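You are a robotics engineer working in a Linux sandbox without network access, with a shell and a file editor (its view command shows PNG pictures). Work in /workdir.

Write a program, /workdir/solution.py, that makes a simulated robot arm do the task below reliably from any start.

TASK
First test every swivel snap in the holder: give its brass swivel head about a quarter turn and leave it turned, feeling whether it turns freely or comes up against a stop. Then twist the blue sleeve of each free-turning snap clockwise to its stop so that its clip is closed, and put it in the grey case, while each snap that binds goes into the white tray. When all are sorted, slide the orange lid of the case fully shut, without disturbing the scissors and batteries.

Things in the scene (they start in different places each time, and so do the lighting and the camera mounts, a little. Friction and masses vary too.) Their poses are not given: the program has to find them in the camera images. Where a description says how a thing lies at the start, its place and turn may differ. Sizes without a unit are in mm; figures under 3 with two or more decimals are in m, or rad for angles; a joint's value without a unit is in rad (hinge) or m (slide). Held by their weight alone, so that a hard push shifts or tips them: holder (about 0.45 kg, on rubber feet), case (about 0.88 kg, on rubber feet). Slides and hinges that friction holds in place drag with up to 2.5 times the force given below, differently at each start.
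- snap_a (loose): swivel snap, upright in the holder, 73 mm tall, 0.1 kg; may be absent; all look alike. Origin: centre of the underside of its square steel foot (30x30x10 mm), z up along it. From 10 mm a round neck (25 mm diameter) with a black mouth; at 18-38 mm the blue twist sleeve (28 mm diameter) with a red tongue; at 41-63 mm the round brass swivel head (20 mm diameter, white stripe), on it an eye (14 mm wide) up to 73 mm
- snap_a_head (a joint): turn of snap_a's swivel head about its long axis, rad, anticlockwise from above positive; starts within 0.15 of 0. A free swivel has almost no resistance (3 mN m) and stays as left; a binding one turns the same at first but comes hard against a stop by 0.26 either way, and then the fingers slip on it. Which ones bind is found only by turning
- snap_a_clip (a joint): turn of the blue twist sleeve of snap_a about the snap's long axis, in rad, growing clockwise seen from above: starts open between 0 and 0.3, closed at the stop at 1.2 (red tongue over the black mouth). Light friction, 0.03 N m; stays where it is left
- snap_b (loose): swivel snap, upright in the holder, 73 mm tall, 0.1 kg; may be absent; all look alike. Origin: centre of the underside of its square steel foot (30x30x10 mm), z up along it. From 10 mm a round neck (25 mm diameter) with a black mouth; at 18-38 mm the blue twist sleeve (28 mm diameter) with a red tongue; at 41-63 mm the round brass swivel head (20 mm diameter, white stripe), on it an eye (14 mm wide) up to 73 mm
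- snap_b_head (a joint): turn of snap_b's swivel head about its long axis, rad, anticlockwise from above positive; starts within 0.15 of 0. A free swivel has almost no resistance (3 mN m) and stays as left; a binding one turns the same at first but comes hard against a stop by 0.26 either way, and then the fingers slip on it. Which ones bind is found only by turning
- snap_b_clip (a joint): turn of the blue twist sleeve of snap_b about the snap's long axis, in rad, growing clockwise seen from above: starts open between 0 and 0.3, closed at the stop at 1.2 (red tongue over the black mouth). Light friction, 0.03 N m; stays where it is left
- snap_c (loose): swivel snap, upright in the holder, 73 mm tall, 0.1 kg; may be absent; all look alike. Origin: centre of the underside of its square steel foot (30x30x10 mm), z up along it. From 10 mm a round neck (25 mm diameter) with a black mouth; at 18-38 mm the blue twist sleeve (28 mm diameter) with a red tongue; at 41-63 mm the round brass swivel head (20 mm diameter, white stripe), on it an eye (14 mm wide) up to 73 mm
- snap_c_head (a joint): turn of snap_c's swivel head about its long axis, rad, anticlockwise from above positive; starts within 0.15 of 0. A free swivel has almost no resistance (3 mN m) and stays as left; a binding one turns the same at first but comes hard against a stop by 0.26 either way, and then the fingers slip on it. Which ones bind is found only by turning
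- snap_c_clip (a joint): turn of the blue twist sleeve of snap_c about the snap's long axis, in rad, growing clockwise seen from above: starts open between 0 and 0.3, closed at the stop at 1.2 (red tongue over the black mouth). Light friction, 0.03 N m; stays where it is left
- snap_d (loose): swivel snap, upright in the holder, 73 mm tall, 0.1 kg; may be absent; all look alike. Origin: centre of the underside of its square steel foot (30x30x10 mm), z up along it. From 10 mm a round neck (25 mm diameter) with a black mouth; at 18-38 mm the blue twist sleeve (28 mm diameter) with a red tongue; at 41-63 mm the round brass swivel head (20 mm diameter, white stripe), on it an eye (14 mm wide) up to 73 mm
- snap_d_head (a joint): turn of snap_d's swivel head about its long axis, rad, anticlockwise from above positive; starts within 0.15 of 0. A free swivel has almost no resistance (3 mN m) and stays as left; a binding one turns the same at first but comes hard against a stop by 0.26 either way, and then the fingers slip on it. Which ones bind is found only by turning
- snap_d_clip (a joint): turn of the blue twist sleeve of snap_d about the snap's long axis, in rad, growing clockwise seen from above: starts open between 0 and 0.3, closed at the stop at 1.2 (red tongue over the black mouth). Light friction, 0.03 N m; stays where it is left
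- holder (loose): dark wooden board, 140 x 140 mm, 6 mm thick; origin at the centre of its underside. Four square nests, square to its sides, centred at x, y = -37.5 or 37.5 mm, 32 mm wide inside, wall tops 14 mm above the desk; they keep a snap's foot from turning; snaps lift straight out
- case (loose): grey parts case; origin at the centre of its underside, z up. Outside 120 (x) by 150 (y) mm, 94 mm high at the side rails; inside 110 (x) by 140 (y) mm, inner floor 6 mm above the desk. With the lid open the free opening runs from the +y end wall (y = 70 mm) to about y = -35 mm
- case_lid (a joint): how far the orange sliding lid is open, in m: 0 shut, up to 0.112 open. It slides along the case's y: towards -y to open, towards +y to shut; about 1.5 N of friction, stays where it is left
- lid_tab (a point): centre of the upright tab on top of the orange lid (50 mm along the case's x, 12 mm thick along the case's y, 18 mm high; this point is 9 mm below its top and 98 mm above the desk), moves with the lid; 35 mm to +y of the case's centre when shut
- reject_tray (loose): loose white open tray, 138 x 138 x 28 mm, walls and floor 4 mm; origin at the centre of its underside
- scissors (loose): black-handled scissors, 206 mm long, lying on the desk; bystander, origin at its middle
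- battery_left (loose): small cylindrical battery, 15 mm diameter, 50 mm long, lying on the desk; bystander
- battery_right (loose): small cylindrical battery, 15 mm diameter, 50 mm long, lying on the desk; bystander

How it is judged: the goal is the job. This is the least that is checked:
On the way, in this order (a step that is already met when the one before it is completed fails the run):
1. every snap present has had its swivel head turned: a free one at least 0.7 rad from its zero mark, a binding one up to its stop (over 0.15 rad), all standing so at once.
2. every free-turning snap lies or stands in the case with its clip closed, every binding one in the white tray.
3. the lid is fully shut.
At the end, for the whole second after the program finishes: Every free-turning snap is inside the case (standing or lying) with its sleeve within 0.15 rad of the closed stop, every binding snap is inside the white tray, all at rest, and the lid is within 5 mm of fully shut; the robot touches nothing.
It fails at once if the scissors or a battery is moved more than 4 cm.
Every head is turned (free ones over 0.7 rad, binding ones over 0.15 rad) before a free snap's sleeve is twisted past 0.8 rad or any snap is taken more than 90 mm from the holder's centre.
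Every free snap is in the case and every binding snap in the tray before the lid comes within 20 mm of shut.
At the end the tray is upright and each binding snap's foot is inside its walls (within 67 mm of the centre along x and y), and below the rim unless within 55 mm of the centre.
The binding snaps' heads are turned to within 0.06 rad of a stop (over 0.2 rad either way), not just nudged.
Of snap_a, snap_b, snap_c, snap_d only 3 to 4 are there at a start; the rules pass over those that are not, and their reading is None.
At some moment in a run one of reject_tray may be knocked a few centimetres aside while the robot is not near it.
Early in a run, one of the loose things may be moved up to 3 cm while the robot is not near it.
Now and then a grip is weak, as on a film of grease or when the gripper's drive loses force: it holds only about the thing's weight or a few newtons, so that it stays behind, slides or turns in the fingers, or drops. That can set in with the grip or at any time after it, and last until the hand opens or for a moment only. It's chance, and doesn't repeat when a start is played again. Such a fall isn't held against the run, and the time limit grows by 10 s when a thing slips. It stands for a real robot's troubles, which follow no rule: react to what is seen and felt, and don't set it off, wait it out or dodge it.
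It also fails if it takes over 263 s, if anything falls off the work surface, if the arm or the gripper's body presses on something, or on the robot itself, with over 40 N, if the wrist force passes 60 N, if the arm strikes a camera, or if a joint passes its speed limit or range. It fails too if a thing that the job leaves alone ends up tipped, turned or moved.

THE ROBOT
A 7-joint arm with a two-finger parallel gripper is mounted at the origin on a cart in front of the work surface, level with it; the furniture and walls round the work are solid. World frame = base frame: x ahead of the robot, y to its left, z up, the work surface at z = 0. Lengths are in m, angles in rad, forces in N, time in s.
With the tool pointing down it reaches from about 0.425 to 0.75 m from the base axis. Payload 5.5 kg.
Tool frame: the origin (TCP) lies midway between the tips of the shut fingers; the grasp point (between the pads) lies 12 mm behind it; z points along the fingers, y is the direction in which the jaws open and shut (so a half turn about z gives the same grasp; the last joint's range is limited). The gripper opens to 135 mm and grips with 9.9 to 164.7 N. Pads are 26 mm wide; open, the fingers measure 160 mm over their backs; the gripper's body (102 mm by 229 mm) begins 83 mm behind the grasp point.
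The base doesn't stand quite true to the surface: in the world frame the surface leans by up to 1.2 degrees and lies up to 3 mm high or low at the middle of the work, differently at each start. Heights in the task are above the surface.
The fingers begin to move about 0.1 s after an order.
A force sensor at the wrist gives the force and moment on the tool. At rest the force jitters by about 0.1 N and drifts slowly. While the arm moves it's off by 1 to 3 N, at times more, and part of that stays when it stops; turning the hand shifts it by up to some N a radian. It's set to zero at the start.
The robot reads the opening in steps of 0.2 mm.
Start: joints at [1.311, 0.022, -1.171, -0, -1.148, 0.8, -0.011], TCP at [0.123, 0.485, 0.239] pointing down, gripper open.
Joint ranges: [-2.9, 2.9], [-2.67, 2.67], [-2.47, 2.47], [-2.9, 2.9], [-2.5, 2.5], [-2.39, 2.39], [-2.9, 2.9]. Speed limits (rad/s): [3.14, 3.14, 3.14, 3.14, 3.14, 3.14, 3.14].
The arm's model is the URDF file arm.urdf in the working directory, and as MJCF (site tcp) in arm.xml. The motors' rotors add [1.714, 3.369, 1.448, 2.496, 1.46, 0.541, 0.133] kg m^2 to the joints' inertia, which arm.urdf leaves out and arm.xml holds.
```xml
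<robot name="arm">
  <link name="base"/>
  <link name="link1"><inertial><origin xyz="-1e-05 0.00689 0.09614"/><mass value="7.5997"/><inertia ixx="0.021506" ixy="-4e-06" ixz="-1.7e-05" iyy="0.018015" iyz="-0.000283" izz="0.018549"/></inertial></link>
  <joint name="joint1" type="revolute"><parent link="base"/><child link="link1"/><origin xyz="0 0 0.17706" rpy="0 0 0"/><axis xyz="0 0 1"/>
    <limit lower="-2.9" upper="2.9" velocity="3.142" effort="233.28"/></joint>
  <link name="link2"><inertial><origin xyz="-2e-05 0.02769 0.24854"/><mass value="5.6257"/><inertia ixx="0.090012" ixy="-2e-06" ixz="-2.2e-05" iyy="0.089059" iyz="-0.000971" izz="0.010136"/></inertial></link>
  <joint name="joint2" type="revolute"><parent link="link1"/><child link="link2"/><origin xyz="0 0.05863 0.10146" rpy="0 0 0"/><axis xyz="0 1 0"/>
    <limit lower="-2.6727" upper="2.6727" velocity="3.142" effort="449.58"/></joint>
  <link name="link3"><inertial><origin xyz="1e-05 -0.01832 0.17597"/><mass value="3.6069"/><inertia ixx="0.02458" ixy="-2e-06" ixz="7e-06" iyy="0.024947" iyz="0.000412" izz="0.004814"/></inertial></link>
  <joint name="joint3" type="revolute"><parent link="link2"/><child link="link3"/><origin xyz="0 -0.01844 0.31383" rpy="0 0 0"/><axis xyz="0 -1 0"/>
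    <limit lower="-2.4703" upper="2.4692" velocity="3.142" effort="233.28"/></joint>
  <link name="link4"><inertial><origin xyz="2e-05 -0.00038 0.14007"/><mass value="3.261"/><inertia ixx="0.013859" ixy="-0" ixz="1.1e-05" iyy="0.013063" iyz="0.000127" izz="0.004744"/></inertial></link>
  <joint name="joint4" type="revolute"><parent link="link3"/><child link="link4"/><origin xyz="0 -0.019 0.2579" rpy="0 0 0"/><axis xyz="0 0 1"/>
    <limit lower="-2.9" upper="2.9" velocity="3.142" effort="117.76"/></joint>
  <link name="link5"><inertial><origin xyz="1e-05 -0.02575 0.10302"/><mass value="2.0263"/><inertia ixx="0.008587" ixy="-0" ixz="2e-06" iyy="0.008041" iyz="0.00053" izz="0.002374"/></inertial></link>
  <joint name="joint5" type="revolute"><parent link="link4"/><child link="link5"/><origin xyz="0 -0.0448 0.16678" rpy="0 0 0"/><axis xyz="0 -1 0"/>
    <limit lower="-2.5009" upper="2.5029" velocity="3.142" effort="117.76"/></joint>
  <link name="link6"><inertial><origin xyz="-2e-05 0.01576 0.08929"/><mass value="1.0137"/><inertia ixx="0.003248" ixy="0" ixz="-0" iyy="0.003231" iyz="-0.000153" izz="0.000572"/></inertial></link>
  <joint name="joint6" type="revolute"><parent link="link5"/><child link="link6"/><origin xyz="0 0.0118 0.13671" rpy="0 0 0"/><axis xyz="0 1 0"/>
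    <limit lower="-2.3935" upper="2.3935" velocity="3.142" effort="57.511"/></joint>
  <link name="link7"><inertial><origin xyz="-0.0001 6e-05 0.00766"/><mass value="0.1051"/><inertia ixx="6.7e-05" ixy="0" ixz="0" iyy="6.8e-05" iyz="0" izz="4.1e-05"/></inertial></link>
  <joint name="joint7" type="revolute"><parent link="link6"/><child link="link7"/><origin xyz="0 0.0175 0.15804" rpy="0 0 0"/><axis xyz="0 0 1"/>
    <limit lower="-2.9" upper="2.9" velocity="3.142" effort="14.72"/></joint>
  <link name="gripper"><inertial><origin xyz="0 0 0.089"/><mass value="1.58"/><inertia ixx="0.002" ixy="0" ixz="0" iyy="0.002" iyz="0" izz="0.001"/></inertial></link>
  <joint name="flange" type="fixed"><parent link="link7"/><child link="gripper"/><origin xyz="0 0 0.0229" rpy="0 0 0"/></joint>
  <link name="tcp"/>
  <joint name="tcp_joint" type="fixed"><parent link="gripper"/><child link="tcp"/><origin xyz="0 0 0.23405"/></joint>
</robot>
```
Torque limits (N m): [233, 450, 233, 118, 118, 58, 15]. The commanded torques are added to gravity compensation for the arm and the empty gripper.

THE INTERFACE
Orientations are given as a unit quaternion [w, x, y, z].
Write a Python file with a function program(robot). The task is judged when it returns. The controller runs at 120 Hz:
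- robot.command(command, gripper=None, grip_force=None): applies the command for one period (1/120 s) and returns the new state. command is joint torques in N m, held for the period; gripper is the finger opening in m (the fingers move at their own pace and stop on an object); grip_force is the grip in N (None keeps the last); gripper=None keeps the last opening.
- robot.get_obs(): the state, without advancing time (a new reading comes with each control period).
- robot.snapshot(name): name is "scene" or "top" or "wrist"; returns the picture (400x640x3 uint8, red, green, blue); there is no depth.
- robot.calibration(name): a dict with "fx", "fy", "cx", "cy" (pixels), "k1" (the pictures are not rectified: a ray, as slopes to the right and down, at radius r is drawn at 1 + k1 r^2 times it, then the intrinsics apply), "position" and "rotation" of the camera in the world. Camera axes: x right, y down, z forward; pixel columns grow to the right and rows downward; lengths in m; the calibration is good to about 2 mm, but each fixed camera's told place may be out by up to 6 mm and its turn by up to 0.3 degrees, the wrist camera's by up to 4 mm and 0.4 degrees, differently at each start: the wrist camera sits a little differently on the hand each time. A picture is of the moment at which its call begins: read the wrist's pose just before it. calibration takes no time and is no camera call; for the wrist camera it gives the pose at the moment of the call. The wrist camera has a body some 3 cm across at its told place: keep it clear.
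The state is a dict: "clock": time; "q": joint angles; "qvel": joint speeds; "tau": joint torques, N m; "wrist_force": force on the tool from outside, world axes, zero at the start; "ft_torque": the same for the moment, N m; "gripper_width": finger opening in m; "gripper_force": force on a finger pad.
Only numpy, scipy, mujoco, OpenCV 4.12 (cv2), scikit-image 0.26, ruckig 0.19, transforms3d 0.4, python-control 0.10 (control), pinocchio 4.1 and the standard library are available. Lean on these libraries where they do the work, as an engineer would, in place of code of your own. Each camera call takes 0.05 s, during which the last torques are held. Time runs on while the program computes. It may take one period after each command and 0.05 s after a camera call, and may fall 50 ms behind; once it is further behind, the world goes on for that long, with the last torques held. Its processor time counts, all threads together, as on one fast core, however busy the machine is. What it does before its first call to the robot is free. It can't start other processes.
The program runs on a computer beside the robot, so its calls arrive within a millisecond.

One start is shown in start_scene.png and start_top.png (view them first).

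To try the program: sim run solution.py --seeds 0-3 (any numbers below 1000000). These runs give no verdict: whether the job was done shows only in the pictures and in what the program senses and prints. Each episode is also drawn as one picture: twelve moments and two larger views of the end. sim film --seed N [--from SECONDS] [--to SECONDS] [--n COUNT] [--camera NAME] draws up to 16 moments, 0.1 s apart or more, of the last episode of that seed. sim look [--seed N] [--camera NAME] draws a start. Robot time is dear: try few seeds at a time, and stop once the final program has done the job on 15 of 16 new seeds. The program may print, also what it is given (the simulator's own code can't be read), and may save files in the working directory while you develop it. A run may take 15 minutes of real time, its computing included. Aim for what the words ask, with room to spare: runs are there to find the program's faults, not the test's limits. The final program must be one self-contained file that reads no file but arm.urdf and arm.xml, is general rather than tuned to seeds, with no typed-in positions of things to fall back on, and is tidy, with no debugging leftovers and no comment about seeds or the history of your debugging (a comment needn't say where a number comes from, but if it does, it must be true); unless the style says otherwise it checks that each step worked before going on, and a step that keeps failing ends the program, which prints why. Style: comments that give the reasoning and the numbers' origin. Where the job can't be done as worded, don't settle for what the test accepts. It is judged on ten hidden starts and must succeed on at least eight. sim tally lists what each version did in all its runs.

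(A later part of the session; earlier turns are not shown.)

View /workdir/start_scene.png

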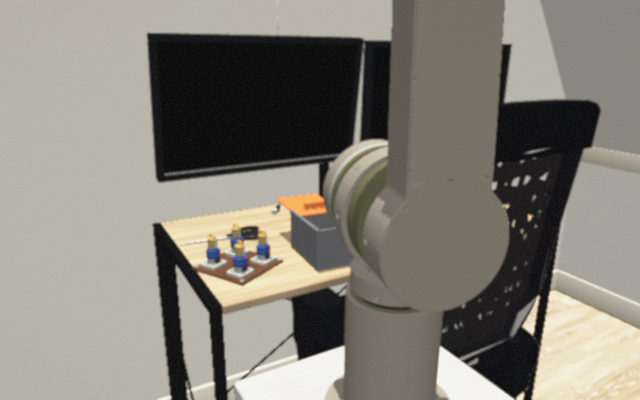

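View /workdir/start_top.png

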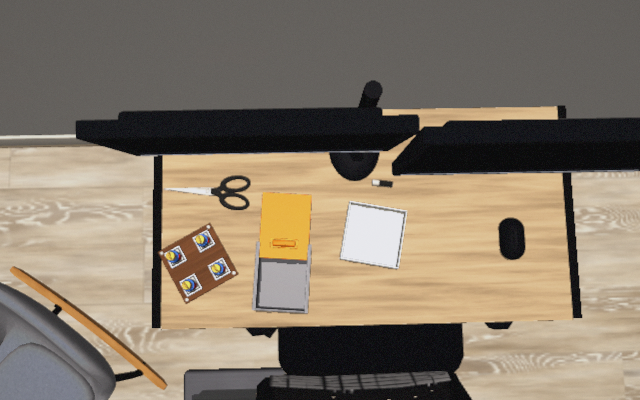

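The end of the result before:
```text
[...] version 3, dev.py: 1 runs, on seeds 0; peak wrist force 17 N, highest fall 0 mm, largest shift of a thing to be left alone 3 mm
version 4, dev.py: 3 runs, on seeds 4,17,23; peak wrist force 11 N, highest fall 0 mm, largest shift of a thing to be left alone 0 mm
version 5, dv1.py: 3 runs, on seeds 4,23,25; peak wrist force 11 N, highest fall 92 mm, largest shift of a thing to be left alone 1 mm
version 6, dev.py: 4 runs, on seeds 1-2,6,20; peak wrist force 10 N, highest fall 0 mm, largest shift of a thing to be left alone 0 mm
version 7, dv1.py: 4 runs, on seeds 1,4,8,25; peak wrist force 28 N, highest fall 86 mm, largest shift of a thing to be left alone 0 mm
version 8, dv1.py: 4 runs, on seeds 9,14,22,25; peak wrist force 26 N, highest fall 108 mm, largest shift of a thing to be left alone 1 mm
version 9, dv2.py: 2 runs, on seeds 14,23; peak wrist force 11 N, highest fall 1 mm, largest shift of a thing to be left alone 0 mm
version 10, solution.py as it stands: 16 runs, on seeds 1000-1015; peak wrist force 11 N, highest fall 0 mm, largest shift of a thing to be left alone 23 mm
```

```bash
cd /workdir; wc -l solution.py; grep -n "def \|^class " solution.py; sim tally | tail -30
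```

```bash
cd /workdir; sed -n 1,330p solution.py; cat dev/hook.py
```

```text
1414 solution.py
72:class Failure(Exception):
76:def wrap(angle, period=2 * np.pi):
80:def heading(angle):
84:def turned(points, angle):
92:def placed(points, pose):
99:def local(xy, pose):
103:def box(xs, ys, zs):
107:def rectangle(x0, x1, y0, y1):
111:def square(half):
117:class Arm:
131:    def __init__(self, robot):
143:    def set_desk(self, desk):
154:    def forward(self, q):
159:    def inverse(self, pose):
178:    def step(self, pose):
203:    def send(self, torque):
206:    def hold(self, seconds):
210:    def rest(self):
216:    def move(self, x=None, y=None, z=None, yaw=None, tilt=(0, 0), speed=0.35, spin=1.6,
244:    def jaws(self, opening, force=None, wait=True):
257:    def width(self):
260:    def gauge(self, key, direction):
270:        def change():
275:    def lower(self, z, speed, force=5.0, also=lambda: False):
282:def desk_frame(desk):
291:def colour_ratios(image):
296:def without_glare(image):
321:class View:
330:    def __init__(self, image, calibration, hand=None, opening=None):
352:    def correct(self, desk, mount):
363:    def hide_hand(self, opening):
376:    def hide(self, points):
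380:    def without(self, points):
387:    def project(self, points):
394:    def ray(self, pixel):
401:    def at_height(self, ray, z):
404:    def sample(self, layer, pixels):
410:    def plan(self, layers, z, centre, half, cell):
417:    def colour(self, name):
447:def match(view, name, centre, reach, yaws):
470:def find_steps(profiles):
481:def fit_box(views, corners, pose):
504:        def misfit(trial):
517:def find_dots(view, pose, search):
537:def fit_holder(view, pose):
547:def fit_rig(views, poses):
556:    def misfit(x):
569:def lid_opening(view, case):
580:def mark_bearing(view, xy, mark):
608:class Sighting:
614:    def upright(self):
617:    def point(self, height):
621:def snap_blobs(view):
649:def find_snaps(views):
654:    def meet(a, b):
688:def monitor_face(y, z):
699:def x_limit(y, z, yaw):
706:def yaw_room(xy, z):
713:def discs(xy, radius, bottom, top):
718:def wall_discs(outline, pose, top):
725:def snap_discs(snap):
734:def hand_discs(opening, z):
745:def clearances(poses, moving, obstacles):
758:class Bin:
770:    def corners(self):
774:    def middle(self):
777:    def holds(self, snap):
785:    def walls(self):
791:class Grasp:
799:    def overhang(self):
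804:def upright_grasp(snap, yaw, by_head=False):
809:def plan_grasp(snap, obstacles, misses):
825:    def room(grasp):
838:def plan_place(grasp, target, obstacles):
870:class Snap:
879:class Job:
886:    def __init__(self, robot):
899:    def run(self):
918:    def say(self, text):
923:    def rise(self, z=LOOK_Z):
932:    def picture(self):
941:    def look(self, point, z=LOOK_Z, yaw=0.0, lean=0.0, holding=False):
958:    def find_things(self):
974:    def spot_holder(self, view):
979:    def calibrate(self):
1018:    def check_holder(self):
1030:    def measure_bin(self, target, views):
1038:    def look_twice(self, point, baseline=(0, 0.045), holding=False):
1044:    def survey(self, target, holding=False):
1061:    def nested(self, snap):
1064:    def obstacles(self, besides=None):
1081:    def facing(self, snap):
1085:    def reach_down(self, grasp, gap):
1101:    def twist(self, grasp, legs, stop_torque):
1120:    def read_mark(self, snap, mark, back_to):
1130:    def test_head(self, snap):
1164:    def close_clip(self, snap):
1187:    def deliver(self, snap, target, count, by_head):
1212:    def reach_for_nested(self, snap, by_head):
1228:    def slipped(self, grasp):
1232:    def empty(self):
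1235:    def pick_up(self, grasp):
1253:    def put_down(self, grasp, target):
1261:        def carry(x, y, yaw):
1303:    def search(self, target, count, set_down):
1309:        def accounted_for(seen):
1315:        def leads(views):
1358:    def measure_lid(self):
1368:    def shut_lid(self):
1378:        def tips(opening, z):
1383:        def go(y, z, **how):
1407:def program(robot):
version 1, p0.py: 1 runs, on seeds 0; peak wrist force 0 N, highest fall 0 mm, largest shift of a thing to be left alone 0 mm
version 2, p1.py: 1 runs, on seeds 0; peak wrist force 5 N, highest fall 0 mm, largest shift of a thing to be left alone 0 mm
version 3, dev.py: 1 runs, on seeds 0; peak wrist force 17 N, highest fall 0 mm, largest shift of a thing to be left alone 3 mm
version 4, dev.py: 3 runs, on seeds 4,17,23; peak wrist force 11 N, highest fall 0 mm, largest shift of a thing to be left alone 0 mm
version 5, dv1.py: 3 runs, on seeds 4,23,25; peak wrist force 11 N, highest fall 92 mm, largest shift of a thing to be left alone 1 mm
version 6, dev.py: 4 runs, on seeds 1-2,6,20; peak wrist force 10 N, highest fall 0 mm, largest shift of a thing to be left alone 0 mm
version 7, dv1.py: 4 runs, on seeds 1,4,8,25; peak wrist force 28 N, highest fall 86 mm, largest shift of a thing to be left alone 0 mm
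version 8, dv1.py: 4 runs, on seeds 9,14,22,25; peak wrist force 26 N, highest fall 108 mm, largest shift of a thing to be left alone 1 mm
version 9, dv2.py: 2 runs, on seeds 14,23; peak wrist force 11 N, highest fall 1 mm, largest shift of a thing to be left alone 0 mm
version 10, solution.py as it stands: 16 runs, on seeds 1000-1015; peak wrist force 11 N, highest fall 0 mm, largest shift of a thing to be left alone 23 mm
```

```text
"""Test the swivel snaps, sort them into the case and the tray, and shut the case.

Plan
  1. Find holder, case and tray roughly in the top picture.
  2. Look at the holder's four corner dots from several hand poses. That gives the wrist
     camera's true mount and the desk's lean; from then on everything is in the desk's frame.
  3. Turn every head. A snap binds if a stop is felt and the stripe is seen at it; it is
     free if the stripe is seen to have gone round.
  4. Take the binding snaps to the tray, then close and take the free ones to the case.
     A snap that is lost on the way is looked for and picked up again.
  5. Push the lid shut and look that it is.

Lengths are in m, angles in rad. "Given" marks figures from the task's description,
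"measured" those taken from camera pictures or the arm's own readings.
"""
from copy import copy
from dataclasses import dataclass, field

import cv2
import mujoco
import numpy as np
import ruckig
from scipy.ndimage import map_coordinates
from scipy.optimize import least_squares, linear_sum_assignment
from scipy.spatial.distance import cdist
from scipy.spatial.transform import Rotation

cv2.setNumThreads(1)        # all threads' time counts, so more of them gain nothing

DT = 1 / 120
UP = np.array([0.0, 0.0, 1.0])

# Snap, heights above the underside of its foot (given).
FOOT_HALF, FOOT_TOP = 0.015, 0.010
SLEEVE_R, SLEEVE_MID, SLEEVE_TOP = 0.014, 0.028, 0.038
HEAD_R, HEAD_MID, SNAP_TOP = 0.010, 0.052, 0.073
TONGUE_START = 1.05         # anticlockwise from the mouth: 1.2 to the stop, less 0 to 0.3
HEAD_STOP = 0.26
NEST_PLAY = 0.07            # a 30 mm foot turns this far either way in a 32 mm nest
# Fingertip heights: 3 mm up the sleeve; and on the head, 7 mm clear of the sleeve.
SLEEVE_GRIP, HEAD_GRIP = 0.021, 0.045

# Holder (given, but for the white corner dots, which are measured).
BOARD_HALF, BOARD_TOP, NEST_TOP = 0.070, 0.006, 0.014
CORNERS = np.array([[1, 1], [-1, 1], [-1, -1], [1, -1]])
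NESTS = 0.0375 * CORNERS
DOTS = np.c_[0.062 * CORNERS, np.full(4, BOARD_TOP)]
DOT_R = 0.004

# Case, in its own frame. Given, but for the lid's outline and the rails, which overhang the
# inside by about 3 mm (measured).
CASE_HALF, CASE_TOP, CASE_FLOOR = (0.060, 0.075), 0.094, 0.006
CASE_INSIDE, RAIL_INSIDE = (0.055, 0.070), 0.052
LID_HALF, LID_LENGTH, LID_TOP, LID_EDGE_OPEN = 0.0545, 0.145, 0.089, -0.035
TAB_SHUT, TAB_HALF, TAB_TOP = 0.035, 0.006, 0.107

# Tray (given).
TRAY_HALF, TRAY_INSIDE, TRAY_TOP, TRAY_FLOOR = 0.069, 0.065, 0.028, 0.004

# Hand. Given, but for the carriage plates that the fingers hang from (measured).
PAD_HALF, FINGER_THICK, FULL_OPEN = 0.013, 0.0125, 0.135
BODY_HALF, BODY_HEIGHT = (0.051, 0.1145), 0.095
CARRIAGE_HEIGHT, CARRIAGE_HALF, CARRIAGE_REACH = 0.085, 0.023, 0.047

# The jaws' opening beyond a snap's width: at a nest, whose neighbours are 75 mm away; at a
# dropped snap, which is seen to about 2 mm; and for letting go in a crowded bin.
NEST_GAP, STRAY_GAP, RELEASE_GAP = 0.018, 0.012, 0.007
LOOK_Z = 0.135              # empty fingertips pass 28 mm above the lid's tab, the tallest thing
CARRY_Z = 0.127             # underside of a carried snap: 20 mm above the tab


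class Failure(Exception):
    """A step could not be done; the text says why."""


def wrap(angle, period=2 * np.pi):
    return (angle + period / 2) % period - period / 2


def heading(angle):
    return np.array([np.cos(angle), np.sin(angle)])


def turned(points, angle):
    """Points (..., 2 or 3) turned anticlockwise about z."""
    out = np.array(points, float)
    c, s = np.cos(angle), np.sin(angle)
    out[..., :2] = out[..., :2] @ np.array([[c, s], [-s, c]])
    return out


def placed(points, pose):
    """Points of a thing's frame in the desk's frame; pose is (x, y, yaw)."""
    out = turned(points, pose[2])
    out[..., :2] += pose[:2]
    return out


def local(xy, pose):
    return turned(np.asarray(xy)[..., :2] - pose[:2], -pose[2])


def box(xs, ys, zs):
    return np.array([[x, y, z] for x in xs for y in ys for z in zs])


def rectangle(x0, x1, y0, y1):
    return np.array([[x0, y0], [x1, y0], [x1, y1], [x0, y1]])


def square(half):
    return rectangle(-half, half, -half, half)


# ---------------------------------------------------------------------------------- the arm

class Arm:
    """Cartesian moves by computed torque.

    A hand pose is (x, y, z, yaw, tilt about x, tilt about y) in the desk's frame. At yaw 0
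    the jaws lie along y and the wrist camera is on the robot's side.
    """

    DOWN = np.diag([-1.0, 1.0, -1.0])
    # Joint friction, fitted to logged torques. The dry part is refined while moving.
    DRY = np.array([11.6, 32.0, 16.0, 8.3, 5.5, 4.75, 0.92])
    VISCOUS = np.array([5.3, 13.5, 5.7, 5.4, 3.7, 1.8, 0.5])
    TORQUE_LIMIT = np.array([233, 450, 233, 118, 118, 58, 15])
    BANDWIDTH = 35.0        # rad/s, a twentieth of the control rate

    def __init__(self, robot):
        self.model = mujoco.MjModel.from_xml_path("arm.xml")
        self.model.opt.gravity[:] = 0       # the robot compensates gravity itself
        self.data = mujoco.MjData(self.model)
        self.planner = ruckig.Ruckig(6, DT)
        self.robot = robot
        self.obs = robot.get_obs()
        self.q_ref, self.v_ref = self.obs["q"].copy(), np.zeros(7)
        self.integral, self.dry = np.zeros(7), self.DRY.copy()
        self.opening = self.grip_force = None
        self.set_desk(np.zeros(3))

    def set_desk(self, desk):
        """Take the desk's frame as (lean about x, lean about y, height under the base)."""
        self.desk = np.array(desk)
        self.desk_rotation, self.desk_origin = desk_frame(desk)
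        position, rotation = self.forward(self.q_ref)
        rotation = self.desk_rotation.T @ rotation
        tilt = Rotation.align_vectors([-rotation[:, 2]], [UP])[0]
        spin = tilt.inv().as_matrix() @ rotation @ self.DOWN
        self.pose = np.r_[self.desk_rotation.T @ (position - self.desk_origin),
                          np.arctan2(spin[1, 0], spin[0, 0]), tilt.as_rotvec()[:2]]

    def forward(self, q):
        self.data.qpos[:] = q
        mujoco.mj_kinematics(self.model, self.data)
        return self.data.site_xpos[0].copy(), self.data.site_xmat[0].reshape(3, 3).copy()

    def inverse(self, pose):
        """Joint angles for a pose near the present one, by Newton steps."""
        position = self.desk_rotation @ pose[:3] + self.desk_origin
        tilt, spin = Rotation.from_rotvec([[pose[4], pose[5], 0], [0, 0, pose[3]]]).as_matrix()
        rotation = self.desk_rotation @ tilt @ spin @ self.DOWN
        # The spare freedom: joint 5 keeps its start angle and straightens for a long reach,
        # which keeps the elbow high, above the chair's back.
        far = np.clip((np.hypot(*position[:2]) - 0.52) / 0.3, 0, 1)
        q5 = -1.148 + 0.8 * far ** 2 * (3 - 2 * far)
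        q, jacobian = self.q_ref.copy(), np.zeros((7, 7))
        jacobian[6, 4] = 1
        for _ in range(2):
            p, r = self.forward(q)
            mujoco.mj_comPos(self.model, self.data)
            mujoco.mj_jacSite(self.model, self.data, jacobian[:3], jacobian[3:6], 0)
            twist = 0.5 * np.cross(r.T, rotation.T).sum(axis=0)
            q += np.linalg.solve(jacobian, np.r_[position - p, twist, q5 - q[4]])
        return q

    def step(self, pose):
        """Track the pose for one control period."""
        q = self.inverse(pose)
        v = (q - self.q_ref) / DT
        error = self.q_ref - self.obs["q"]
        lag = (v + self.v_ref) / 2 - self.obs["qvel"]
        self.integral = np.clip(self.integral + error * DT, -1e-3, 1e-3)
        self.data.qpos[:], self.data.qvel[:] = self.obs["q"], v
        mujoco.mj_forward(self.model, self.data)
        mass = np.zeros((7, 7))
        mujoco.mj_fullM(self.model, self.data, mass)
        # With the links' full inertia in the gains, the joints chatter at long reach.
        gain = 0.35 * mass + 0.65 * np.diag(self.model.dof_armature)
        w = self.BANDWIDTH
        feedback = gain @ (w ** 3 / 8 * self.integral + w ** 2 * error + 1.6 * w * lag)
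        # What the feedback has to add to a running joint is friction not yet allowed for.
        running = (np.abs(v) > 0.03) & (v * self.obs["qvel"] > 0)
        self.dry = np.clip(self.dry + 2 * DT * running * np.sign(v) * feedback,
                           0.4 * self.DRY, 1.8 * self.DRY)
        # The error term lets a stuck joint break away towards its target.
        friction = 0.95 * self.dry * np.tanh((v + 10 * error) / 0.003) + self.VISCOUS * v
        torque = mass @ ((v - self.v_ref) / DT) + self.data.qfrc_bias + feedback + friction
        self.q_ref, self.v_ref, self.pose = q, v, np.array(pose)
        self.send(np.clip(torque, -0.8 * self.TORQUE_LIMIT, 0.8 * self.TORQUE_LIMIT))

    def send(self, torque):
        self.obs = self.robot.command(torque, self.opening, self.grip_force)

    def hold(self, seconds):
        for _ in range(round(seconds / DT)):
            self.step(self.pose)

    def rest(self):
        """Settle, then let the joints' friction hold the arm while the program computes."""
        self.hold(0.1)
        self.integral[:] = 0
        self.send(np.zeros(7))

    def move(self, x=None, y=None, z=None, yaw=None, tilt=(0, 0), speed=0.35, spin=1.6,
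             until=None, by_feel=False):
        """Go in a straight line, or brake as soon as until() is true; returns whether it was.

        A move by_feel is slow and may end in contact, so it brakes within a period or two.
        The limits keep the joints under about 60 % of their speed limit.
        """
        goal = [now if new is None else new for now, new in zip(self.pose, (x, y, z, yaw))]
        plan, out = ruckig.InputParameter(6), ruckig.OutputParameter(6)
        plan.current_position, plan.target_position = list(self.pose), goal + list(tilt)
        plan.max_velocity = [speed] * 3 + [spin, 0.5, 0.5]
        plan.max_acceleration = [1.2] * 3 + [7, 2, 2]
        plan.max_jerk = [12] * 3 + [70, 15, 15]
        plan.synchronization = ruckig.Synchronization.Phase
        stopped, working = False, True
        while working:
            working = self.planner.update(plan, out) == ruckig.Result.Working
            out.pass_to_input(plan)
            self.step(np.array(out.new_position))
            if until and not stopped and until():
                stopped = True
                plan.control_interface = ruckig.ControlInterface.Velocity
                plan.synchronization = ruckig.Synchronization.No
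                if by_feel:
                    plan.max_acceleration = [5] * 3 + [30] * 3
                    plan.max_jerk = [600] * 3 + [3000] * 3
        return stopped

    def jaws(self, opening, force=None, wait=True):
        """Order an opening and wait until the fingers are there or stand on something."""
        self.opening, self.grip_force = opening, force
        widths = []
        # The fingers start after 0.1 s (given), so stillness counts only after 0.25 s.
        while wait and len(widths) < 2 / DT:
            self.step(self.pose)
            widths.append(self.width)
            if len(widths) > 0.25 / DT and np.ptp(widths[-12:]) < 0.0003:
                break
        return self.width

    @property
    def width(self):
        return self.obs["gripper_width"]

    def gauge(self, key, direction):
        """A function giving the change of a wrist reading along a direction, to be called once
        a period. The sensor's offset wanders with the pose, so it is zeroed here and now."""
        axis = self.desk_rotation @ direction
        readings = []
        for _ in range(12):
            self.step(self.pose)
            readings.append(self.obs[key] @ axis)
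        zero = np.mean(readings[-8:])

        def change():
            readings.append(self.obs[key] @ axis)
            return np.mean(readings[-2:]) - zero
        return change

    def lower(self, z, speed, force=5.0, also=lambda: False):
        """Go down to z unless something is met, or also() is true; returns whether it stopped
        short. The default force is above the sensor's error in motion, 1 to 3 N (given)."""
        push = self.gauge("wrist_force", UP)
        return self.move(z=z, speed=speed, by_feel=True, until=lambda: push() > force or also())


def desk_frame(desk):
    return Rotation.from_rotvec([desk[0], desk[1], 0]).as_matrix(), np.array([0, 0, desk[2]])


# ---------------------------------------------------------------------------------- pictures

WOOD = (0.10, 0.21)         # the desk's usual log(red/green) and log(green/blue) (measured)


def colour_ratios(image):
    log = np.log(image + 4)                 # the 4 keeps the noise in black things small
    return log[..., 0] - log[..., 1], log[..., 1] - log[..., 2]


def without_glare(image):
    """Take the veil of glare off the snaps.

    Next to something bright, like the tray, it makes brass as pale as the desk. In linear
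    light a sleeve's red is 0.09 of its blue (measured), so any red beyond that is veil. Only
    0.8 of it is taken off, so as not to over-correct the dark things round about.
    """
    rg, gb = colour_ratios(image)
    blue = (gb < -0.15) & (rg + gb < -0.22) & (image[..., 2] > 45)
    _, parts, stats, centres = cv2.connectedComponentsWithStats(
        cv2.medianBlur(blue.astype(np.uint8), 3))
    light = (image / 255) ** 2.2
    excess = (light[..., 0] - 0.09 * light[..., 2]) / (1 - 0.09)
    rows, columns = np.indices(blue.shape, np.float32)
    veil, weights = np.zeros((2, *blue.shape), np.float32)
    for i in 1 + np.flatnonzero(stats[1:, cv2.CC_STAT_AREA] > 50):
        # Fades out 60 pixels from the sleeve, just beyond the head.
        u, v = centres[i].astype(np.float32)
        weight = np.exp(-(((columns - u) ** 2 + (rows - v) ** 2) / 60 ** 2) ** 2)
        veil += weight * max(float(np.percentile(excess[parts == i], 25)), 0)
        weights += weight
    veil *= 0.8 / np.maximum(weights, 1)
    return 255 * np.maximum(light - veil[..., None], 0.25 * light) ** (1 / 2.2)


class View:
    """One picture, with the geometry to go between its pixels and the desk's frame.

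    Colours are judged by log(red/green) and log(green/blue), which shadows hardly change,
    less the desk's own values, which takes out the light's tint. Measured that way:
    case, tray, dots and stripe -0.12, -0.2; board 0.2, 0.05; brass 0.06, 0.3; sleeve -0.6,
    -0.75; tongue 1.0, -0.15; lid 0.43, 0.45 (towards 0, 1 where its red is overexposed).
    """

    def __init__(self, image, calibration, hand=None, opening=None):

# ---- dev logging
import pickle,os,traceback
_prog=program
class _Rec:
    def __init__(s,r): s.r=r;s.L=[];s.S=[];s.job=None
    def get_obs(s): return s.r.get_obs()
    def calibration(s,n): return s.r.calibration(n)
    def snapshot(s,n):
        o=s.r.get_obs();c=s.r.calibration(n);im=s.r.snapshot(n);j=s.job
        s.S.append(dict(n=n,t=o['clock'],c=c,im=im,T=j.arm.forward(o['q']),w=o['gripper_width'],desk=j.arm.desk,mount=j.mount,holder=j.holder,case=j.case.pose,tray=j.tray.pose));return im
    def command(s,t,g=None,f=None):
        o=s.r.command(t,g,f);a=s.job.arm
        s.L.append(np.r_[o['clock'],a.pose,o['wrist_force'],o['ft_torque'],o['gripper_width'],o['gripper_force'],a.q_ref-o['q'],o['qvel']]);return o
_init=Job.__init__
def _i(self,r): _init(self,r);r.job=self
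Job.__init__=_i
def program(robot):
    np.set_printoptions(precision=4,suppress=True,linewidth=200)
    r=_Rec(robot)
    try: _prog(r)
    except Exception: print(traceback.format_exc())
    j=r.job;print('holder',j.holder,'case',j.case.pose,'tray',j.tray.pose,'desk',j.arm.desk,'mount',j.mount,'fr',(j.arm.dry/Arm.DRY).round(2))
    n='d/run_%06d.pkl'%(int(abs(r.S[0]['c']['position'][0])*1e8)%1000000);print(n)
    pickle.dump((r.S,np.array(r.L)),open(n,'wb'))
```

```bash
cd /workdir; sed -n 575,606p solution.py; sed -n 865,1414p solution.py; cat dev/plot.py; ls dev/d | head -50
```

```text
    if np.isfinite(edges).sum() < 5:
        return None
    return CASE_INSIDE[1] - (ys[0] - 0.0005 * np.nanmedian(edges))


def mark_bearing(view, xy, mark):
    """Direction from the axis of a snap in its nest to its "stripe" or "tongue", or None.

    Unrolls the side that faces the camera and finds the middle of the mark. Radii, heights
    and widths of the marks are measured.
    """
    if mark == "stripe":
        mask, radius, heights, half_width = view.colour("stripe"), 0.0103, (0.045, 0.060), 0.22
    else:
        mask, radius, heights, half_width = view.colour("red"), 0.0153, (0.018, 0.028), 0.40
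    towards = view.position[:2] - xy
    if np.linalg.norm(towards) < 0.25 * view.position[2]:
        return None                         # from nearly overhead the side does not show
    bearings = np.arctan2(towards[1], towards[0]) + np.arange(-1.3, 1.31, 0.02)
    points = np.zeros((len(bearings), 10, 3))
    points[..., :2] = (xy + radius * heading(bearings).T)[:, None]
    points[..., 2] = BOARD_TOP + np.linspace(*heights, 10)
    # A mark fills the height; the head's grey grooves fill less than half of it.
    share = np.nan_to_num(view.sample(mask, view.project(points))).mean(axis=1)
    profile = np.clip(2 * share - 0.8, 0, 1)
    n = round(half_width / 0.02)
    score = np.convolve(profile, np.ones(2 * n + 1) / (2 * n + 1), "same")
    at = score.argmax()
    near = slice(max(at - n - 8, 0), at + n + 9)
    return np.average(bearings[near], weights=profile[near]) if score[at] > 0.4 else None




# ---------------------------------------------------------------------------------- the job

@dataclass
class Snap:
    """A snap's record. Angles are anticlockwise from above."""
    nest: int
    mouth: float            # direction of its mouth in the holder's frame
    tongue: float = TONGUE_START
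    free: bool = None
    closed: bool = False


class Job:
    # Turning uses the least grip, as 0.3 N m at a stop already turns the holder (measured).
    # Carrying uses 20 times a snap's weight; in a collision it slips well below the 60 N limit.
    TURN_GRIP, CARRY_GRIP = 10.0, 20.0
    SURVEY_Z = 0.19         # high enough to have a whole bin in the picture
    TRIES = 5

    def __init__(self, robot):
        self.robot = robot
        self.arm = Arm(robot)
        self.mount = np.zeros(6)
        position, rotation = self.arm.forward(self.arm.obs["q"])
        self.camera = rotation.T @ (robot.calibration("wrist")["position"] - position)
        self.holder = None
        self.waiting = []   # the snaps still in their nests
        self.case = Bin("case", CASE_HALF, CASE_TOP, CASE_FLOOR, CASE_INSIDE,
                        (-RAIL_INSIDE, RAIL_INSIDE, LID_EDGE_OPEN, CASE_INSIDE[1]))
        self.tray = Bin("tray", (TRAY_HALF,) * 2, TRAY_TOP, TRAY_FLOOR, (TRAY_INSIDE,) * 2,
                        (-TRAY_INSIDE, TRAY_INSIDE) * 2)

    def run(self):
        self.find_things()
        self.calibrate()
        for snap in self.waiting:
            self.test_head(snap)
        # The first look may be out of date by now, and the lid's edge bounds the case's mouth.
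        self.survey(self.case)
        edge = CASE_INSIDE[1] - self.measure_lid()
        self.case.mouth = (-RAIL_INSIDE, RAIL_INSIDE, edge, CASE_INSIDE[1])
        self.survey(self.tray)
        # The binding ones go first: should one fall into the case, it is alone there.
        free = [snap for snap in self.waiting if snap.free]
        binding = [snap for snap in self.waiting if not snap.free]
        for target, snaps in ((self.tray, binding), (self.case, free)):
            for count, snap in enumerate(snaps, 1):
                # Beside a fourth sleeve there would be no room in the case for the fingers.
                self.deliver(snap, target, count, by_head=len(free) == 4)
        self.shut_lid()

    def say(self, text):
        print(f"{self.arm.obs['clock']:6.1f} s  {text}")

    # Moving about and looking.

    def rise(self, z=LOOK_Z):
        """Go straight up. The monitor leans over the desk, so the yaw may have to shrink."""
        x, y, now, yaw = self.arm.pose[:4]
        room = yaw_room((x, y), z)
        if abs(yaw) > room:
            self.arm.move(z=max(now, min(z, BOARD_TOP + SNAP_TOP + 0.005)))
        if now < z - 1e-4:
            self.arm.move(z=z, yaw=np.clip(yaw, -room, room))

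    def picture(self):
        arm = self.arm
        arm.rest()
        hand, calibration = arm.forward(arm.obs["q"]), self.robot.calibration("wrist")
        view = View(self.robot.snapshot("wrist"), calibration, hand, arm.width)
        view.correct(arm.desk, self.mount)
        arm.rest()
        return view

    def look(self, point, z=LOOK_Z, yaw=0.0, lean=0.0, holding=False):
        """Picture a point from 0.2 rad short of overhead, which puts it in the middle of the
        part of the picture that the hand leaves free."""
        back = self.camera[0] * np.cos(lean) - self.camera[2] * np.sin(lean)
        up = -self.camera[2] * np.cos(lean) - self.camera[0] * np.sin(lean)
        ahead = back - (z + up - point[2]) * np.tan(0.2 + lean)
        x, y = point[:2] + turned([ahead, -self.camera[1]], yaw)
        x = np.clip(x, 0.42, x_limit(y, z, yaw))
        y = max(y, -np.sqrt(0.77 ** 2 - x ** 2))
        if not holding:
            self.rise()
            self.arm.jaws(FULL_OPEN, wait=False)
        self.arm.move(x, y, z, yaw, tilt=turned([0, -lean], yaw))
        if not holding and self.arm.width < FULL_OPEN - 0.02:
            self.arm.jaws(FULL_OPEN)        # out of the picture's middle
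        return self.picture()

    def find_things(self):
        """Rough poses from the top camera, searched over all of the desk within reach."""
        quarter, whole = np.arange(-0.785, 0.78, 0.087), np.arange(0, 2 * np.pi, 0.15)
        area = (0.55, -0.27), (0.16, 0.42)
        for _ in range(self.TRIES):
            self.arm.rest()
            view = View(self.robot.snapshot("top"), self.robot.calibration("top"))
            self.holder = match(view, "holder", *area, quarter)
            self.case.pose = match(view, "case", *area, whole)
            if self.holder is not None and self.case.pose is not None:
                view.hide(placed(self.case.corners, self.case.pose))
                self.tray.pose = match(view, "tray", *area, quarter)
                if self.tray.pose is not None:
                    return
        raise Failure("holder, case and tray are not all in the top picture")

    def spot_holder(self, view):
        """The search covers the top camera's error and a shift of 3 cm (given)."""
        return match(view, "holder", self.holder[:2], 0.05,
                     self.holder[2] + np.arange(-0.35, 0.36, 0.05))

    def calibrate(self):
        """Fit camera mount, desk and holder, and list the snaps."""
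        # Swing round the base first: a straight line would pass close to it.
        swing = (np.arctan2(*self.arm.pose[1::-1]) + np.arctan2(*self.holder[1::-1])) / 2
        self.arm.move(*(0.48 * heading(swing)), z=0.22, yaw=1.2)
        for _ in range(self.TRIES):
            views, poses = [], []
            for yaw, lean in ((1.2, 0), (0, 0.3), (-1.2, 0), (0, 0)):
                views.append(self.look(np.r_[self.holder[:2], 0], yaw=yaw, lean=lean))
                poses.append(self.spot_holder(views[-1]))
                if poses[-1] is not None:
                    self.holder = poses[-1]
            fit = None if any(pose is None for pose in poses) else fit_rig(views, poses)
            if fit:
                break
            self.say("the views of the holder disagree; looking again")
        else:
            raise Failure("could not measure the holder")
        self.holder, desk, self.mount = fit
        self.arm.set_desk(desk)
        for view in views:
            view.correct(desk, self.mount)
        for nest, xy in enumerate(placed(NESTS, self.holder)):
            top = np.r_[xy, BOARD_TOP + HEAD_MID + 0.01]
            brass = [view.sample(view.colour("brass"), view.project([top]))[0] for view in views]
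            if np.nanmean(brass) < 0.4:
                continue
            # Head and clip start within 0.15 rad of known angles to the mouth, and the foot is
            # square to the holder, so either mark tells which way the mouth faces.
            votes = [np.exp(1j * (bearing - offset - self.holder[2]))
                     for mark, offset in (("stripe", 0), ("tongue", TONGUE_START)) for view in views
                     if (bearing := mark_bearing(view, xy, mark)) is not None]
            if not votes:
                raise Failure(f"neither stripe nor tongue of snap {nest} shows")
            self.waiting.append(Snap(nest, np.pi / 2 * round(np.angle(sum(votes)) / (np.pi / 2))))
        if len(self.waiting) < 3:
            raise Failure(f"only {len(self.waiting)} snaps seen in the holder")
        self.say(f"snaps in nests {[snap.nest for snap in self.waiting]}")

    def check_holder(self):
        """Measure the holder again: it may have been moved, by someone else or by the fingers."""
        for lean, aside in ((0, 0), (0, 0.04), (0, -0.04), (0.2, 0), (0, 0)):
            view = self.look(np.r_[self.holder[:2] + (0, aside), 0], lean=lean)
            pose = fit_holder(view, self.holder)
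            if pose is None and (rough := self.spot_holder(view)) is not None:
                self.holder, pose = rough, fit_holder(view, rough)
            if pose is not None:
                self.holder = pose
                return
        raise Failure("lost sight of the holder")

    def measure_bin(self, target, views):
        """The bin's pose in the views, or None. It may have been knocked some centimetres."""
        if target is self.tray:             # the case is as grey as the tray
            views = [view.without(placed(self.case.corners, self.case.pose)) for view in views]
        rough = match(views[0], target.name, target.pose[:2], 0.09,
                      target.pose[2] + np.arange(-6, 7) * (0.13 if target is self.tray else 0.06))
        return None if rough is None else fit_box(views, target.corners, rough)

    def look_twice(self, point, baseline=(0, 0.045), holding=False):
        """A stereo pair. From 45 mm to either side, the case's walls hide none of its floor."""
        shifts = [np.r_[baseline, 0], -np.r_[baseline, 0]]
        shifts.sort(key=lambda shift: np.linalg.norm((point + shift - self.arm.pose[:3])[:2]))
        return [self.look(point + shift, self.SURVEY_Z, holding=holding) for shift in shifts]

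    def survey(self, target, holding=False):
        """Measure a bin and the snaps in it; returns the views."""
        aim = target.middle
        for instead in ((-0.06, 0), (0, -0.06), (0, 0.06), (0.06, 0), (0, 0)):
            # Aiming 2 cm long keeps the bin's far side clear of the fingers.
            views = self.look_twice(np.r_[aim + (0.02, 0), target.top], holding=holding)
            pose = self.measure_bin(target, views)
            if pose is None:
                aim = target.middle + instead
                continue
            target.pose = pose
            if np.linalg.norm(target.middle - aim) < 0.025:
                target.snaps = [snap for snap in find_snaps(views) if target.holds(snap)]
                return views
            aim = target.middle             # it has moved: look from right above it
        raise Failure(f"could not measure the {target.name}")

    def nested(self, snap):
        return Sighting(np.r_[placed(NESTS[snap.nest], self.holder), BOARD_TOP + SLEEVE_MID], UP)

    def obstacles(self, besides=None):
        """Discs for everything known to stand on the desk, besides one snap."""
        case = self.case.pose
        lid = np.mgrid[-0.045:0.046:0.015, -0.170:-0.044:0.0125].reshape(2, -1).T
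        tab = np.c_[np.linspace(-0.02, 0.02, 7), np.full(7, LID_EDGE_OPEN - TAB_SHUT)]
        snaps = [*map(self.nested, self.waiting), *self.case.snaps, *self.tray.snaps]
        return np.concatenate([
            self.case.walls(), self.tray.walls(),
            wall_discs(rectangle(-0.058, 0.058, -0.073, 0.073), case, CASE_TOP),
            discs(placed(lid, case), 0.010, 0, LID_TOP),
            discs(placed(tab, case), 0.008, 0, TAB_TOP),
            discs(placed(NESTS, self.holder), 0.022, 0, NEST_TOP),
            *(snap_discs(snap) for snap in snaps if besides is None
              or np.linalg.norm(snap.sleeve - besides.sleeve) > 0.015)])

    # Turning heads and sleeves.

    def facing(self, snap):
        """The hand's yaw that puts the camera on the side of the snap's mouth."""
        return wrap(self.holder[2] + snap.mouth - np.pi)

    def reach_down(self, grasp, gap):
        """Bring the open fingers down round a snap; returns whether nothing was in the way."""
        arm, (x, y, z) = self.arm, grasp.tips
        room = yaw_room((x, y), LOOK_Z)
        arm.jaws(grasp.width + gap, wait=False)
        arm.move(x, y, LOOK_Z, np.clip(grasp.yaw, -room, room))
        arm.jaws(grasp.width + gap)
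        if abs(grasp.yaw) > room:
            arm.move(z=BOARD_TOP + SNAP_TOP + 0.005)
            arm.move(yaw=grasp.yaw)
        if arm.lower(z, speed=0.05):
            self.say("the fingers met something on the way down")
            self.rise()
            return False
        return True

    def twist(self, grasp, legs, stop_torque):
        """Grip, turn through legs of (angle, whether the stop may lie in it) and let go; returns
        whether a stop was felt. The hand is slow where a stop may be, and halts at it."""
        arm, felt = self.arm, False
        if abs(arm.jaws(0, self.TURN_GRIP) - grasp.width) < 0.004:
            torque = arm.gauge("ft_torque", -np.sign(sum(angle for angle, _ in legs)) * UP)
            for angle, slow in legs:
                if arm.move(yaw=arm.pose[3] + angle, spin=0.35 if slow else 1.0, by_feel=True,
                            until=lambda: torque() > stop_torque):
                    # A real stop still presses against the fingers once they stand.
                    held = []
                    for _ in range(12):
                        arm.step(arm.pose)
                        held.append(torque())
                    felt = np.median(held) > 0.6 * stop_torque
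                    break
        arm.jaws(grasp.width + NEST_GAP)
        return felt

    def read_mark(self, snap, mark, back_to):
        """A mark's angle from the mouth, seen between the open fingers, or None. If the mark
        has stayed behind, out of sight, the hand turns back for a second look."""
        for yaw in (self.arm.pose[3], back_to):
            self.arm.move(yaw=yaw)
            bearing = mark_bearing(self.picture(), self.nested(snap).sleeve[:2], mark)
            if bearing is not None:
                return wrap(bearing - self.holder[2] - snap.mouth)
        return None

    def test_head(self, snap):
        """Turn a head anticlockwise by a quarter turn, or up to its stop.

        A weak grip can make a stop feel free or leave a free head behind, so the stripe must
< truncated lines 302-306 >
...heck_holder()
            place = self.nested(snap)
            room = yaw_room(place.sleeve, BOARD_TOP + SNAP_TOP + 0.005)
            stroke = min(max(np.pi / 2 - angle, 0.5), 2 * room)
            # The camera sits 0.24 rad round from the hand's x axis; this keeps the stripe in view.
            start = np.clip(self.facing(snap) + angle - 0.45, -room, room - stroke)
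            grasp = upright_grasp(place, start, by_head=True)
            if not self.reach_down(grasp, NEST_GAP):
                continue
            # A stop comes within 0.15 + 0.26 rad and the nest's play. It takes about 0.18 N m
            # to slip on it, while the sensor wanders by 0.04 N m a radian (both measured).
            slow = np.clip(0.65 - angle, 0, stroke)
            felt = self.twist(grasp, [(slow, True), (stroke - slow, False)], stop_torque=0.09)
            seen = self.read_mark(snap, "stripe", start)
            self.say(f"snap {snap.nest}: {'a' if felt else 'no'} stop felt, stripe at "
                     + ("no visible place" if seen is None else f"{seen:.2f} rad"))
            if seen is None:
                continue
            angle = seen
            # The stripe reads to about 0.05 rad (measured); 1.2 is well past the 0.7 asked for.
            at_stop = abs(angle - HEAD_STOP - NEST_PLAY) < 0.15
            if (felt and at_stop) or angle > 1.2:
                snap.free = not at_stop
                return
        raise Failure(f"could not tell whether snap {snap.nest} turns freely")

    def close_clip(self, snap):
        """One try at twisting a sleeve to its stop. The fingers start to either side of the
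        tongue, and are left open round the sleeve."""
        place = self.nested(snap)
        room = yaw_room(place.sleeve, BOARD_TOP + SNAP_TOP + 0.005)
        stroke = min(max(snap.tongue, 0) + 0.5, 2 * room)
        start = np.clip(self.facing(snap) + snap.tongue + 0.1, stroke - room, room)
        grasp = upright_grasp(place, start)
        if not self.reach_down(grasp, NEST_GAP):
            return
        # The sleeve drags with up to 0.075 N m (given), to which the sensor's wander adds.
        fast = np.clip(snap.tongue - 0.15, 0, stroke)
        felt = self.twist(grasp, [(-fast, False), (fast - stroke, True)], stop_torque=0.14)
        seen = self.read_mark(snap, "tongue", start)
        self.say(f"snap {snap.nest}: {'a' if felt else 'no'} stop felt, tongue at "
                 + ("no visible place" if seen is None else f"{seen:.2f} rad"))
        if seen is not None:
            # Closed, the tongue is at -NEST_PLAY, as the twist takes the foot along that far.
            # 0.15 rad are allowed; where no stop was felt the picture must be all the surer.
            snap.tongue, snap.closed = seen, seen + NEST_PLAY < (0.10 if felt else 0.05)

    # Carrying.

    def deliver(self, snap, target, count, by_head):
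        """Take a snap to its bin, where there must then be count of them."""
        stray, misses = None, 0
        for _ in range(self.TRIES + 3):
            if stray:
                grasp = plan_grasp(stray, self.obstacles(besides=stray), misses)
                ready = self.reach_down(grasp, STRAY_GAP)
                misses = 0 if ready else misses + 1
            else:
                grasp, ready = self.reach_for_nested(snap, by_head)
                if not ready:
                    continue
                self.waiting.remove(snap)
            set_down = ready and self.pick_up(grasp) and self.put_down(grasp, target)
            stray = self.search(target, count, set_down)
            if stray is None:
                self.say(f"snap {snap.nest} is in the {target.name}")
                return
            off_nest = np.linalg.norm((stray.sleeve - self.nested(snap).sleeve)[:2])
            if stray.upright and off_nest < 0.005:
                stray = None
                self.waiting.append(snap)
            self.say(f"snap {snap.nest} is " + ("astray" if stray else "still in its nest"))
        raise Failure(f"could not get snap {snap.nest} into the {target.name}")

    def reach_for_nested(self, snap, by_head):
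        """Close a free snap's clip if need be, and bring the fingers round the snap; returns
        the grasp and whether all is ready for it."""
        self.check_holder()
        place = self.nested(snap)
        room = yaw_room(place.sleeve, CARRY_Z + HEAD_GRIP)
        if snap.free and not snap.closed:
            self.close_clip(snap)
            grasp = upright_grasp(place, np.clip(self.arm.pose[3], -room, room), by_head)
            if snap.closed:
                self.arm.move(z=grasp.tips[2], yaw=grasp.yaw)
            return grasp, snap.closed
        yaw = np.clip(self.facing(snap) + snap.tongue - 0.2, -room, room)
        grasp = upright_grasp(place, yaw, by_head)
        return grasp, self.reach_down(grasp, NEST_GAP)

    def slipped(self, grasp):
        """A snap gets thinner upwards, so the fingers close when it slides down between them."""
        return self.arm.width < grasp.width - 0.003

    def empty(self):
        return self.arm.width < 0.002

    def pick_up(self, grasp):
        """Grip and lift; returns whether the snap came along. If it slides, it is put back."""
        arm = self.arm
        width = arm.jaws(0, self.CARRY_GRIP)
        if width > 0.015:
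            grasp.width = width
            pull = arm.gauge("wrist_force", -UP)
            # A lying snap may swing down about the fingers, by up to 45 mm.
            z = CARRY_Z + (grasp.overhang if grasp.snap.upright else 0.045)
            if not arm.move(z=z, speed=0.15, until=lambda: pull() > 10 or self.slipped(grasp)):
                return True
            self.say("the snap slid or caught while being lifted")
            arm.hold(0.1)
            if not self.empty():
                arm.lower(grasp.tips[2], speed=0.06, also=self.empty)
        arm.jaws(grasp.width + STRAY_GAP)
        return False

    def put_down(self, grasp, target):
        """Carry the snap to a free place in the bin and let go; returns whether it was felt to
        land on the floor, still in the fingers."""
        arm = self.arm
        # How much lower it may hang unnoticed: the length of sleeve in the fingers, or a swing.
        slack = SLEEVE_TOP - SLEEVE_GRIP if grasp.snap.upright else 0.045
        sliding = False

        def carry(x, y, yaw):
            """Returns whether the snap is still held. At 0.2 m/s a lost one does not fly far."""
            nonlocal slack, sliding
            if not sliding and arm.move(x, y, yaw=yaw, speed=0.2,
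                                        until=lambda: self.slipped(grasp)):
                # Sliding from the sleeve to the eye lowers the snap by up to 52 mm.
                self.say("the snap has slid or fallen from the fingers")
                slack, sliding = SNAP_TOP - SLEEVE_GRIP, True
                arm.move(z=arm.pose[2] + 0.035, until=self.empty)
            if sliding and not self.empty():
                arm.move(x, y, yaw=yaw, speed=0.2, until=self.empty)
            return not self.empty()

        for last_try in (False, True):
            if target is self.tray and not last_try:
                # The tray may have been knocked since it was surveyed. This spot puts it in
                # the picture, ahead of the fingers.
                x, y = target.middle + (0.03, 0.02)
                if not carry(min(x, x_limit(y, self.SURVEY_Z, 0)), y, 0):
                    return False
                pose = self.measure_bin(target, [self.picture()])
                moved = pose is None or np.abs(placed(target.corners, pose)
                                               - placed(target.corners, target.pose)).max() > 0.004
                if moved:
                    self.say("the tray seems to have moved")
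                    self.survey(target, holding=True)
            arm.rest()
            if not carry(*plan_place(grasp, target, self.obstacles())):
                return False
            floor = target.floor + grasp.overhang
            blocked = arm.lower(floor + slack + 0.003, speed=0.07, also=self.empty)
            # 8 mm past the floor cover the errors of its height and of a stray's shape.
            landed = not blocked and arm.lower(floor - 0.008, speed=0.02, force=3, also=self.empty)
            if not blocked or last_try or self.empty():
                break
            self.say("the snap met something on the way down")
            arm.move(z=self.SURVEY_Z, speed=0.15)
            self.survey(target, holding=True)
        landed = landed and not self.slipped(grasp) and abs(arm.pose[2] - floor) < 0.004
        arm.jaws(arm.width + RELEASE_GAP)
        return landed

    def search(self, target, count, set_down):
        """Find the snap that left the fingers; None if it is in its bin, which then has count.

        Otherwise it is the one that is neither waiting in a nest nor sorted. A snap that was felt
        to be set down is only looked for around its bin.
        """
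        def accounted_for(seen):
            head = seen.point(HEAD_MID)
            return target.holds(seen) or self.tray.holds(seen) or any(
                np.linalg.norm(head - self.nested(snap).point(HEAD_MID)) < 0.014
                for snap in self.waiting)

        def leads(views):
            """Places of heads that show in a view but belong to no known snap."""
            known = [*map(self.nested, self.waiting), *self.case.snaps, *self.tray.snaps]
            for view in views:
                for ray, _, _ in snap_blobs(view):
                    if all(np.linalg.norm(np.cross(snap.point(HEAD_MID) - view.position, ray))
                           > 0.012 for snap in known):
                        yield view.at_height(ray, 0.035)

        holder, tray = self.holder[:2], self.tray.pose[:2]
        places = [None, self.arm.pose[:2].copy(), self.case.middle, holder, tray,
                  *((0.62, y) for y in np.linspace(holder[1], tray[1], 3)), None]
        followed = []
        for place in [None, None] if set_down else places:
            if place is None:
                views = self.survey(target)
                if len(target.snaps) >= count:
                    return None
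                if target is self.case:     # lest the snaps in a knocked tray pass for strays
                    self.survey(self.tray)
            else:
                views = self.look_twice(np.r_[place, 0.035])
            for lead in leads(views):
                if any(np.linalg.norm(lead - old) < 0.03 for old in followed):
                    continue
                followed.append(lead)
                # Beside a wall of the case, only a baseline along that wall shows it twice.
                for baseline in ((0, 0.045), (0.04, 0)):
                    for seen in find_snaps(self.look_twice(lead, baseline)):
                        if not accounted_for(seen):
                            return seen
                        if target.holds(seen) and all(np.linalg.norm(seen.sleeve - old.sleeve)
                                                      > 0.022 for old in target.snaps):
                            target.snaps.append(seen)       # it was hidden in the survey
                    if len(target.snaps) >= count:
                        return None
        if set_down:
            self.say(f"the snap was felt to land in the {target.name}, but does not show there")
            return None
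        raise Failure("a dropped snap is nowhere to be seen")

    # The lid.

    def measure_lid(self):
        for aside in (0, 0.02, -0.02):
            view = self.look(np.r_[self.case.middle + (0, aside), CASE_TOP], self.SURVEY_Z)
            pose = fit_box([view], self.case.corners, self.case.pose)
            opening = None if pose is None else lid_opening(view, pose)
            if opening is not None:
                self.case.pose = pose
                return opening
        raise Failure("could not see the lid's edge")

    def shut_lid(self):
        """Push the tab from behind with the fingers' edges, which needs no grip.

        The hand leans 0.2 rad towards the robot to keep the wrist away from the monitors. The
        case slides at little more than the lid's drag (4.3 N measured against up to 3.75 N), so
        the fingers sink as they push: rubbing down the tab, they press the case on to the desk.
        """
        arm, lean = self.arm, 0.2
        high, low = LID_TOP + 0.010, LID_TOP + 0.0035

        def tips(opening, z):
            """The fingertips' y in the case when the fingers touch the tab's rounded top edge."""
            lead = PAD_HALF / np.cos(lean) + (TAB_TOP - 0.003 - z) * np.tan(lean)
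            return TAB_SHUT - opening - TAB_HALF - lead

        def go(y, z, **how):
            return arm.move(*placed([0, y], self.case.pose), z, yaw,
                            tilt=turned([0, -lean], yaw), **how)

        for _ in range(self.TRIES):
            opening = self.measure_lid()
            self.say(f"the lid is {1000 * opening:.1f} mm open")
            if opening < 0.002:             # a shut lid reads up to 1 mm (measured)
                return
            yaw = wrap(self.case.pose[2] - np.pi / 2)
            behind = tips(opening, high) - 0.008
            arm.jaws(0.010, wait=False)
            go(behind, LOOK_Z)
            arm.jaws(0.010)
            push = arm.gauge("wrist_force", UP)
            if not go(behind, high, speed=0.04, by_feel=True, until=lambda: push() > 5):
                drag = arm.gauge("wrist_force", np.r_[heading(yaw), 0])
                # The push ends 3 mm past the stop, as arm and case give a little, or on force.
                go(tips(-0.003, low), low, speed=0.03, by_feel=True, until=lambda: drag() > 6.5)
                go(local(arm.pose, self.case.pose)[1] - 0.006, arm.pose[2])
            go(local(arm.pose, self.case.pose)[1], LOOK_Z)
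        raise Failure("the lid does not shut")


def program(robot):
    job = Job(robot)
    try:
        job.run()
        job.say("done")
    except Failure as failure:
        job.say(f"giving up: {failure}")
    job.arm.rest()
import pickle,sys,numpy as np,cv2
import matplotlib; matplotlib.use('Agg'); import matplotlib.pyplot as P
S,L=pickle.load(open(sys.argv[1],'rb'));a,b=map(float,sys.argv[2:4]);L=L[(L[:,0]>a)&(L[:,0]<b)]
f,ax=P.subplots(6,1,figsize=(20,13),sharex=True);t=L[:,0]
ax[0].plot(t,L[:,3],t,L[:,13]);ax[0].set_ylabel('z,w');ax[1].plot(t,L[:,4]);ax[1].set_ylabel('yaw');ax[2].plot(t,L[:,7:10]);ax[3].plot(t,L[:,12]);ax[3].set_ylabel('tz');ax[4].plot(t,L[:,14]);ax[5].plot(t,L[:,15:22]*1e3)
for x in ax:x.grid()
P.tight_layout();P.savefig('m2.png',dpi=90)
ba.pkl
look
p0.pkl
p1.pkl
run_021818.pkl
run_022366.pkl
run_022692.pkl
run_077269.pkl
run_125156.pkl
run_192566.pkl
run_512941.pkl
run_652000.pkl
run_736180.pkl
run_779847.pkl
run_794426.pkl
run_965098.pkl
run_985362.pkl
```

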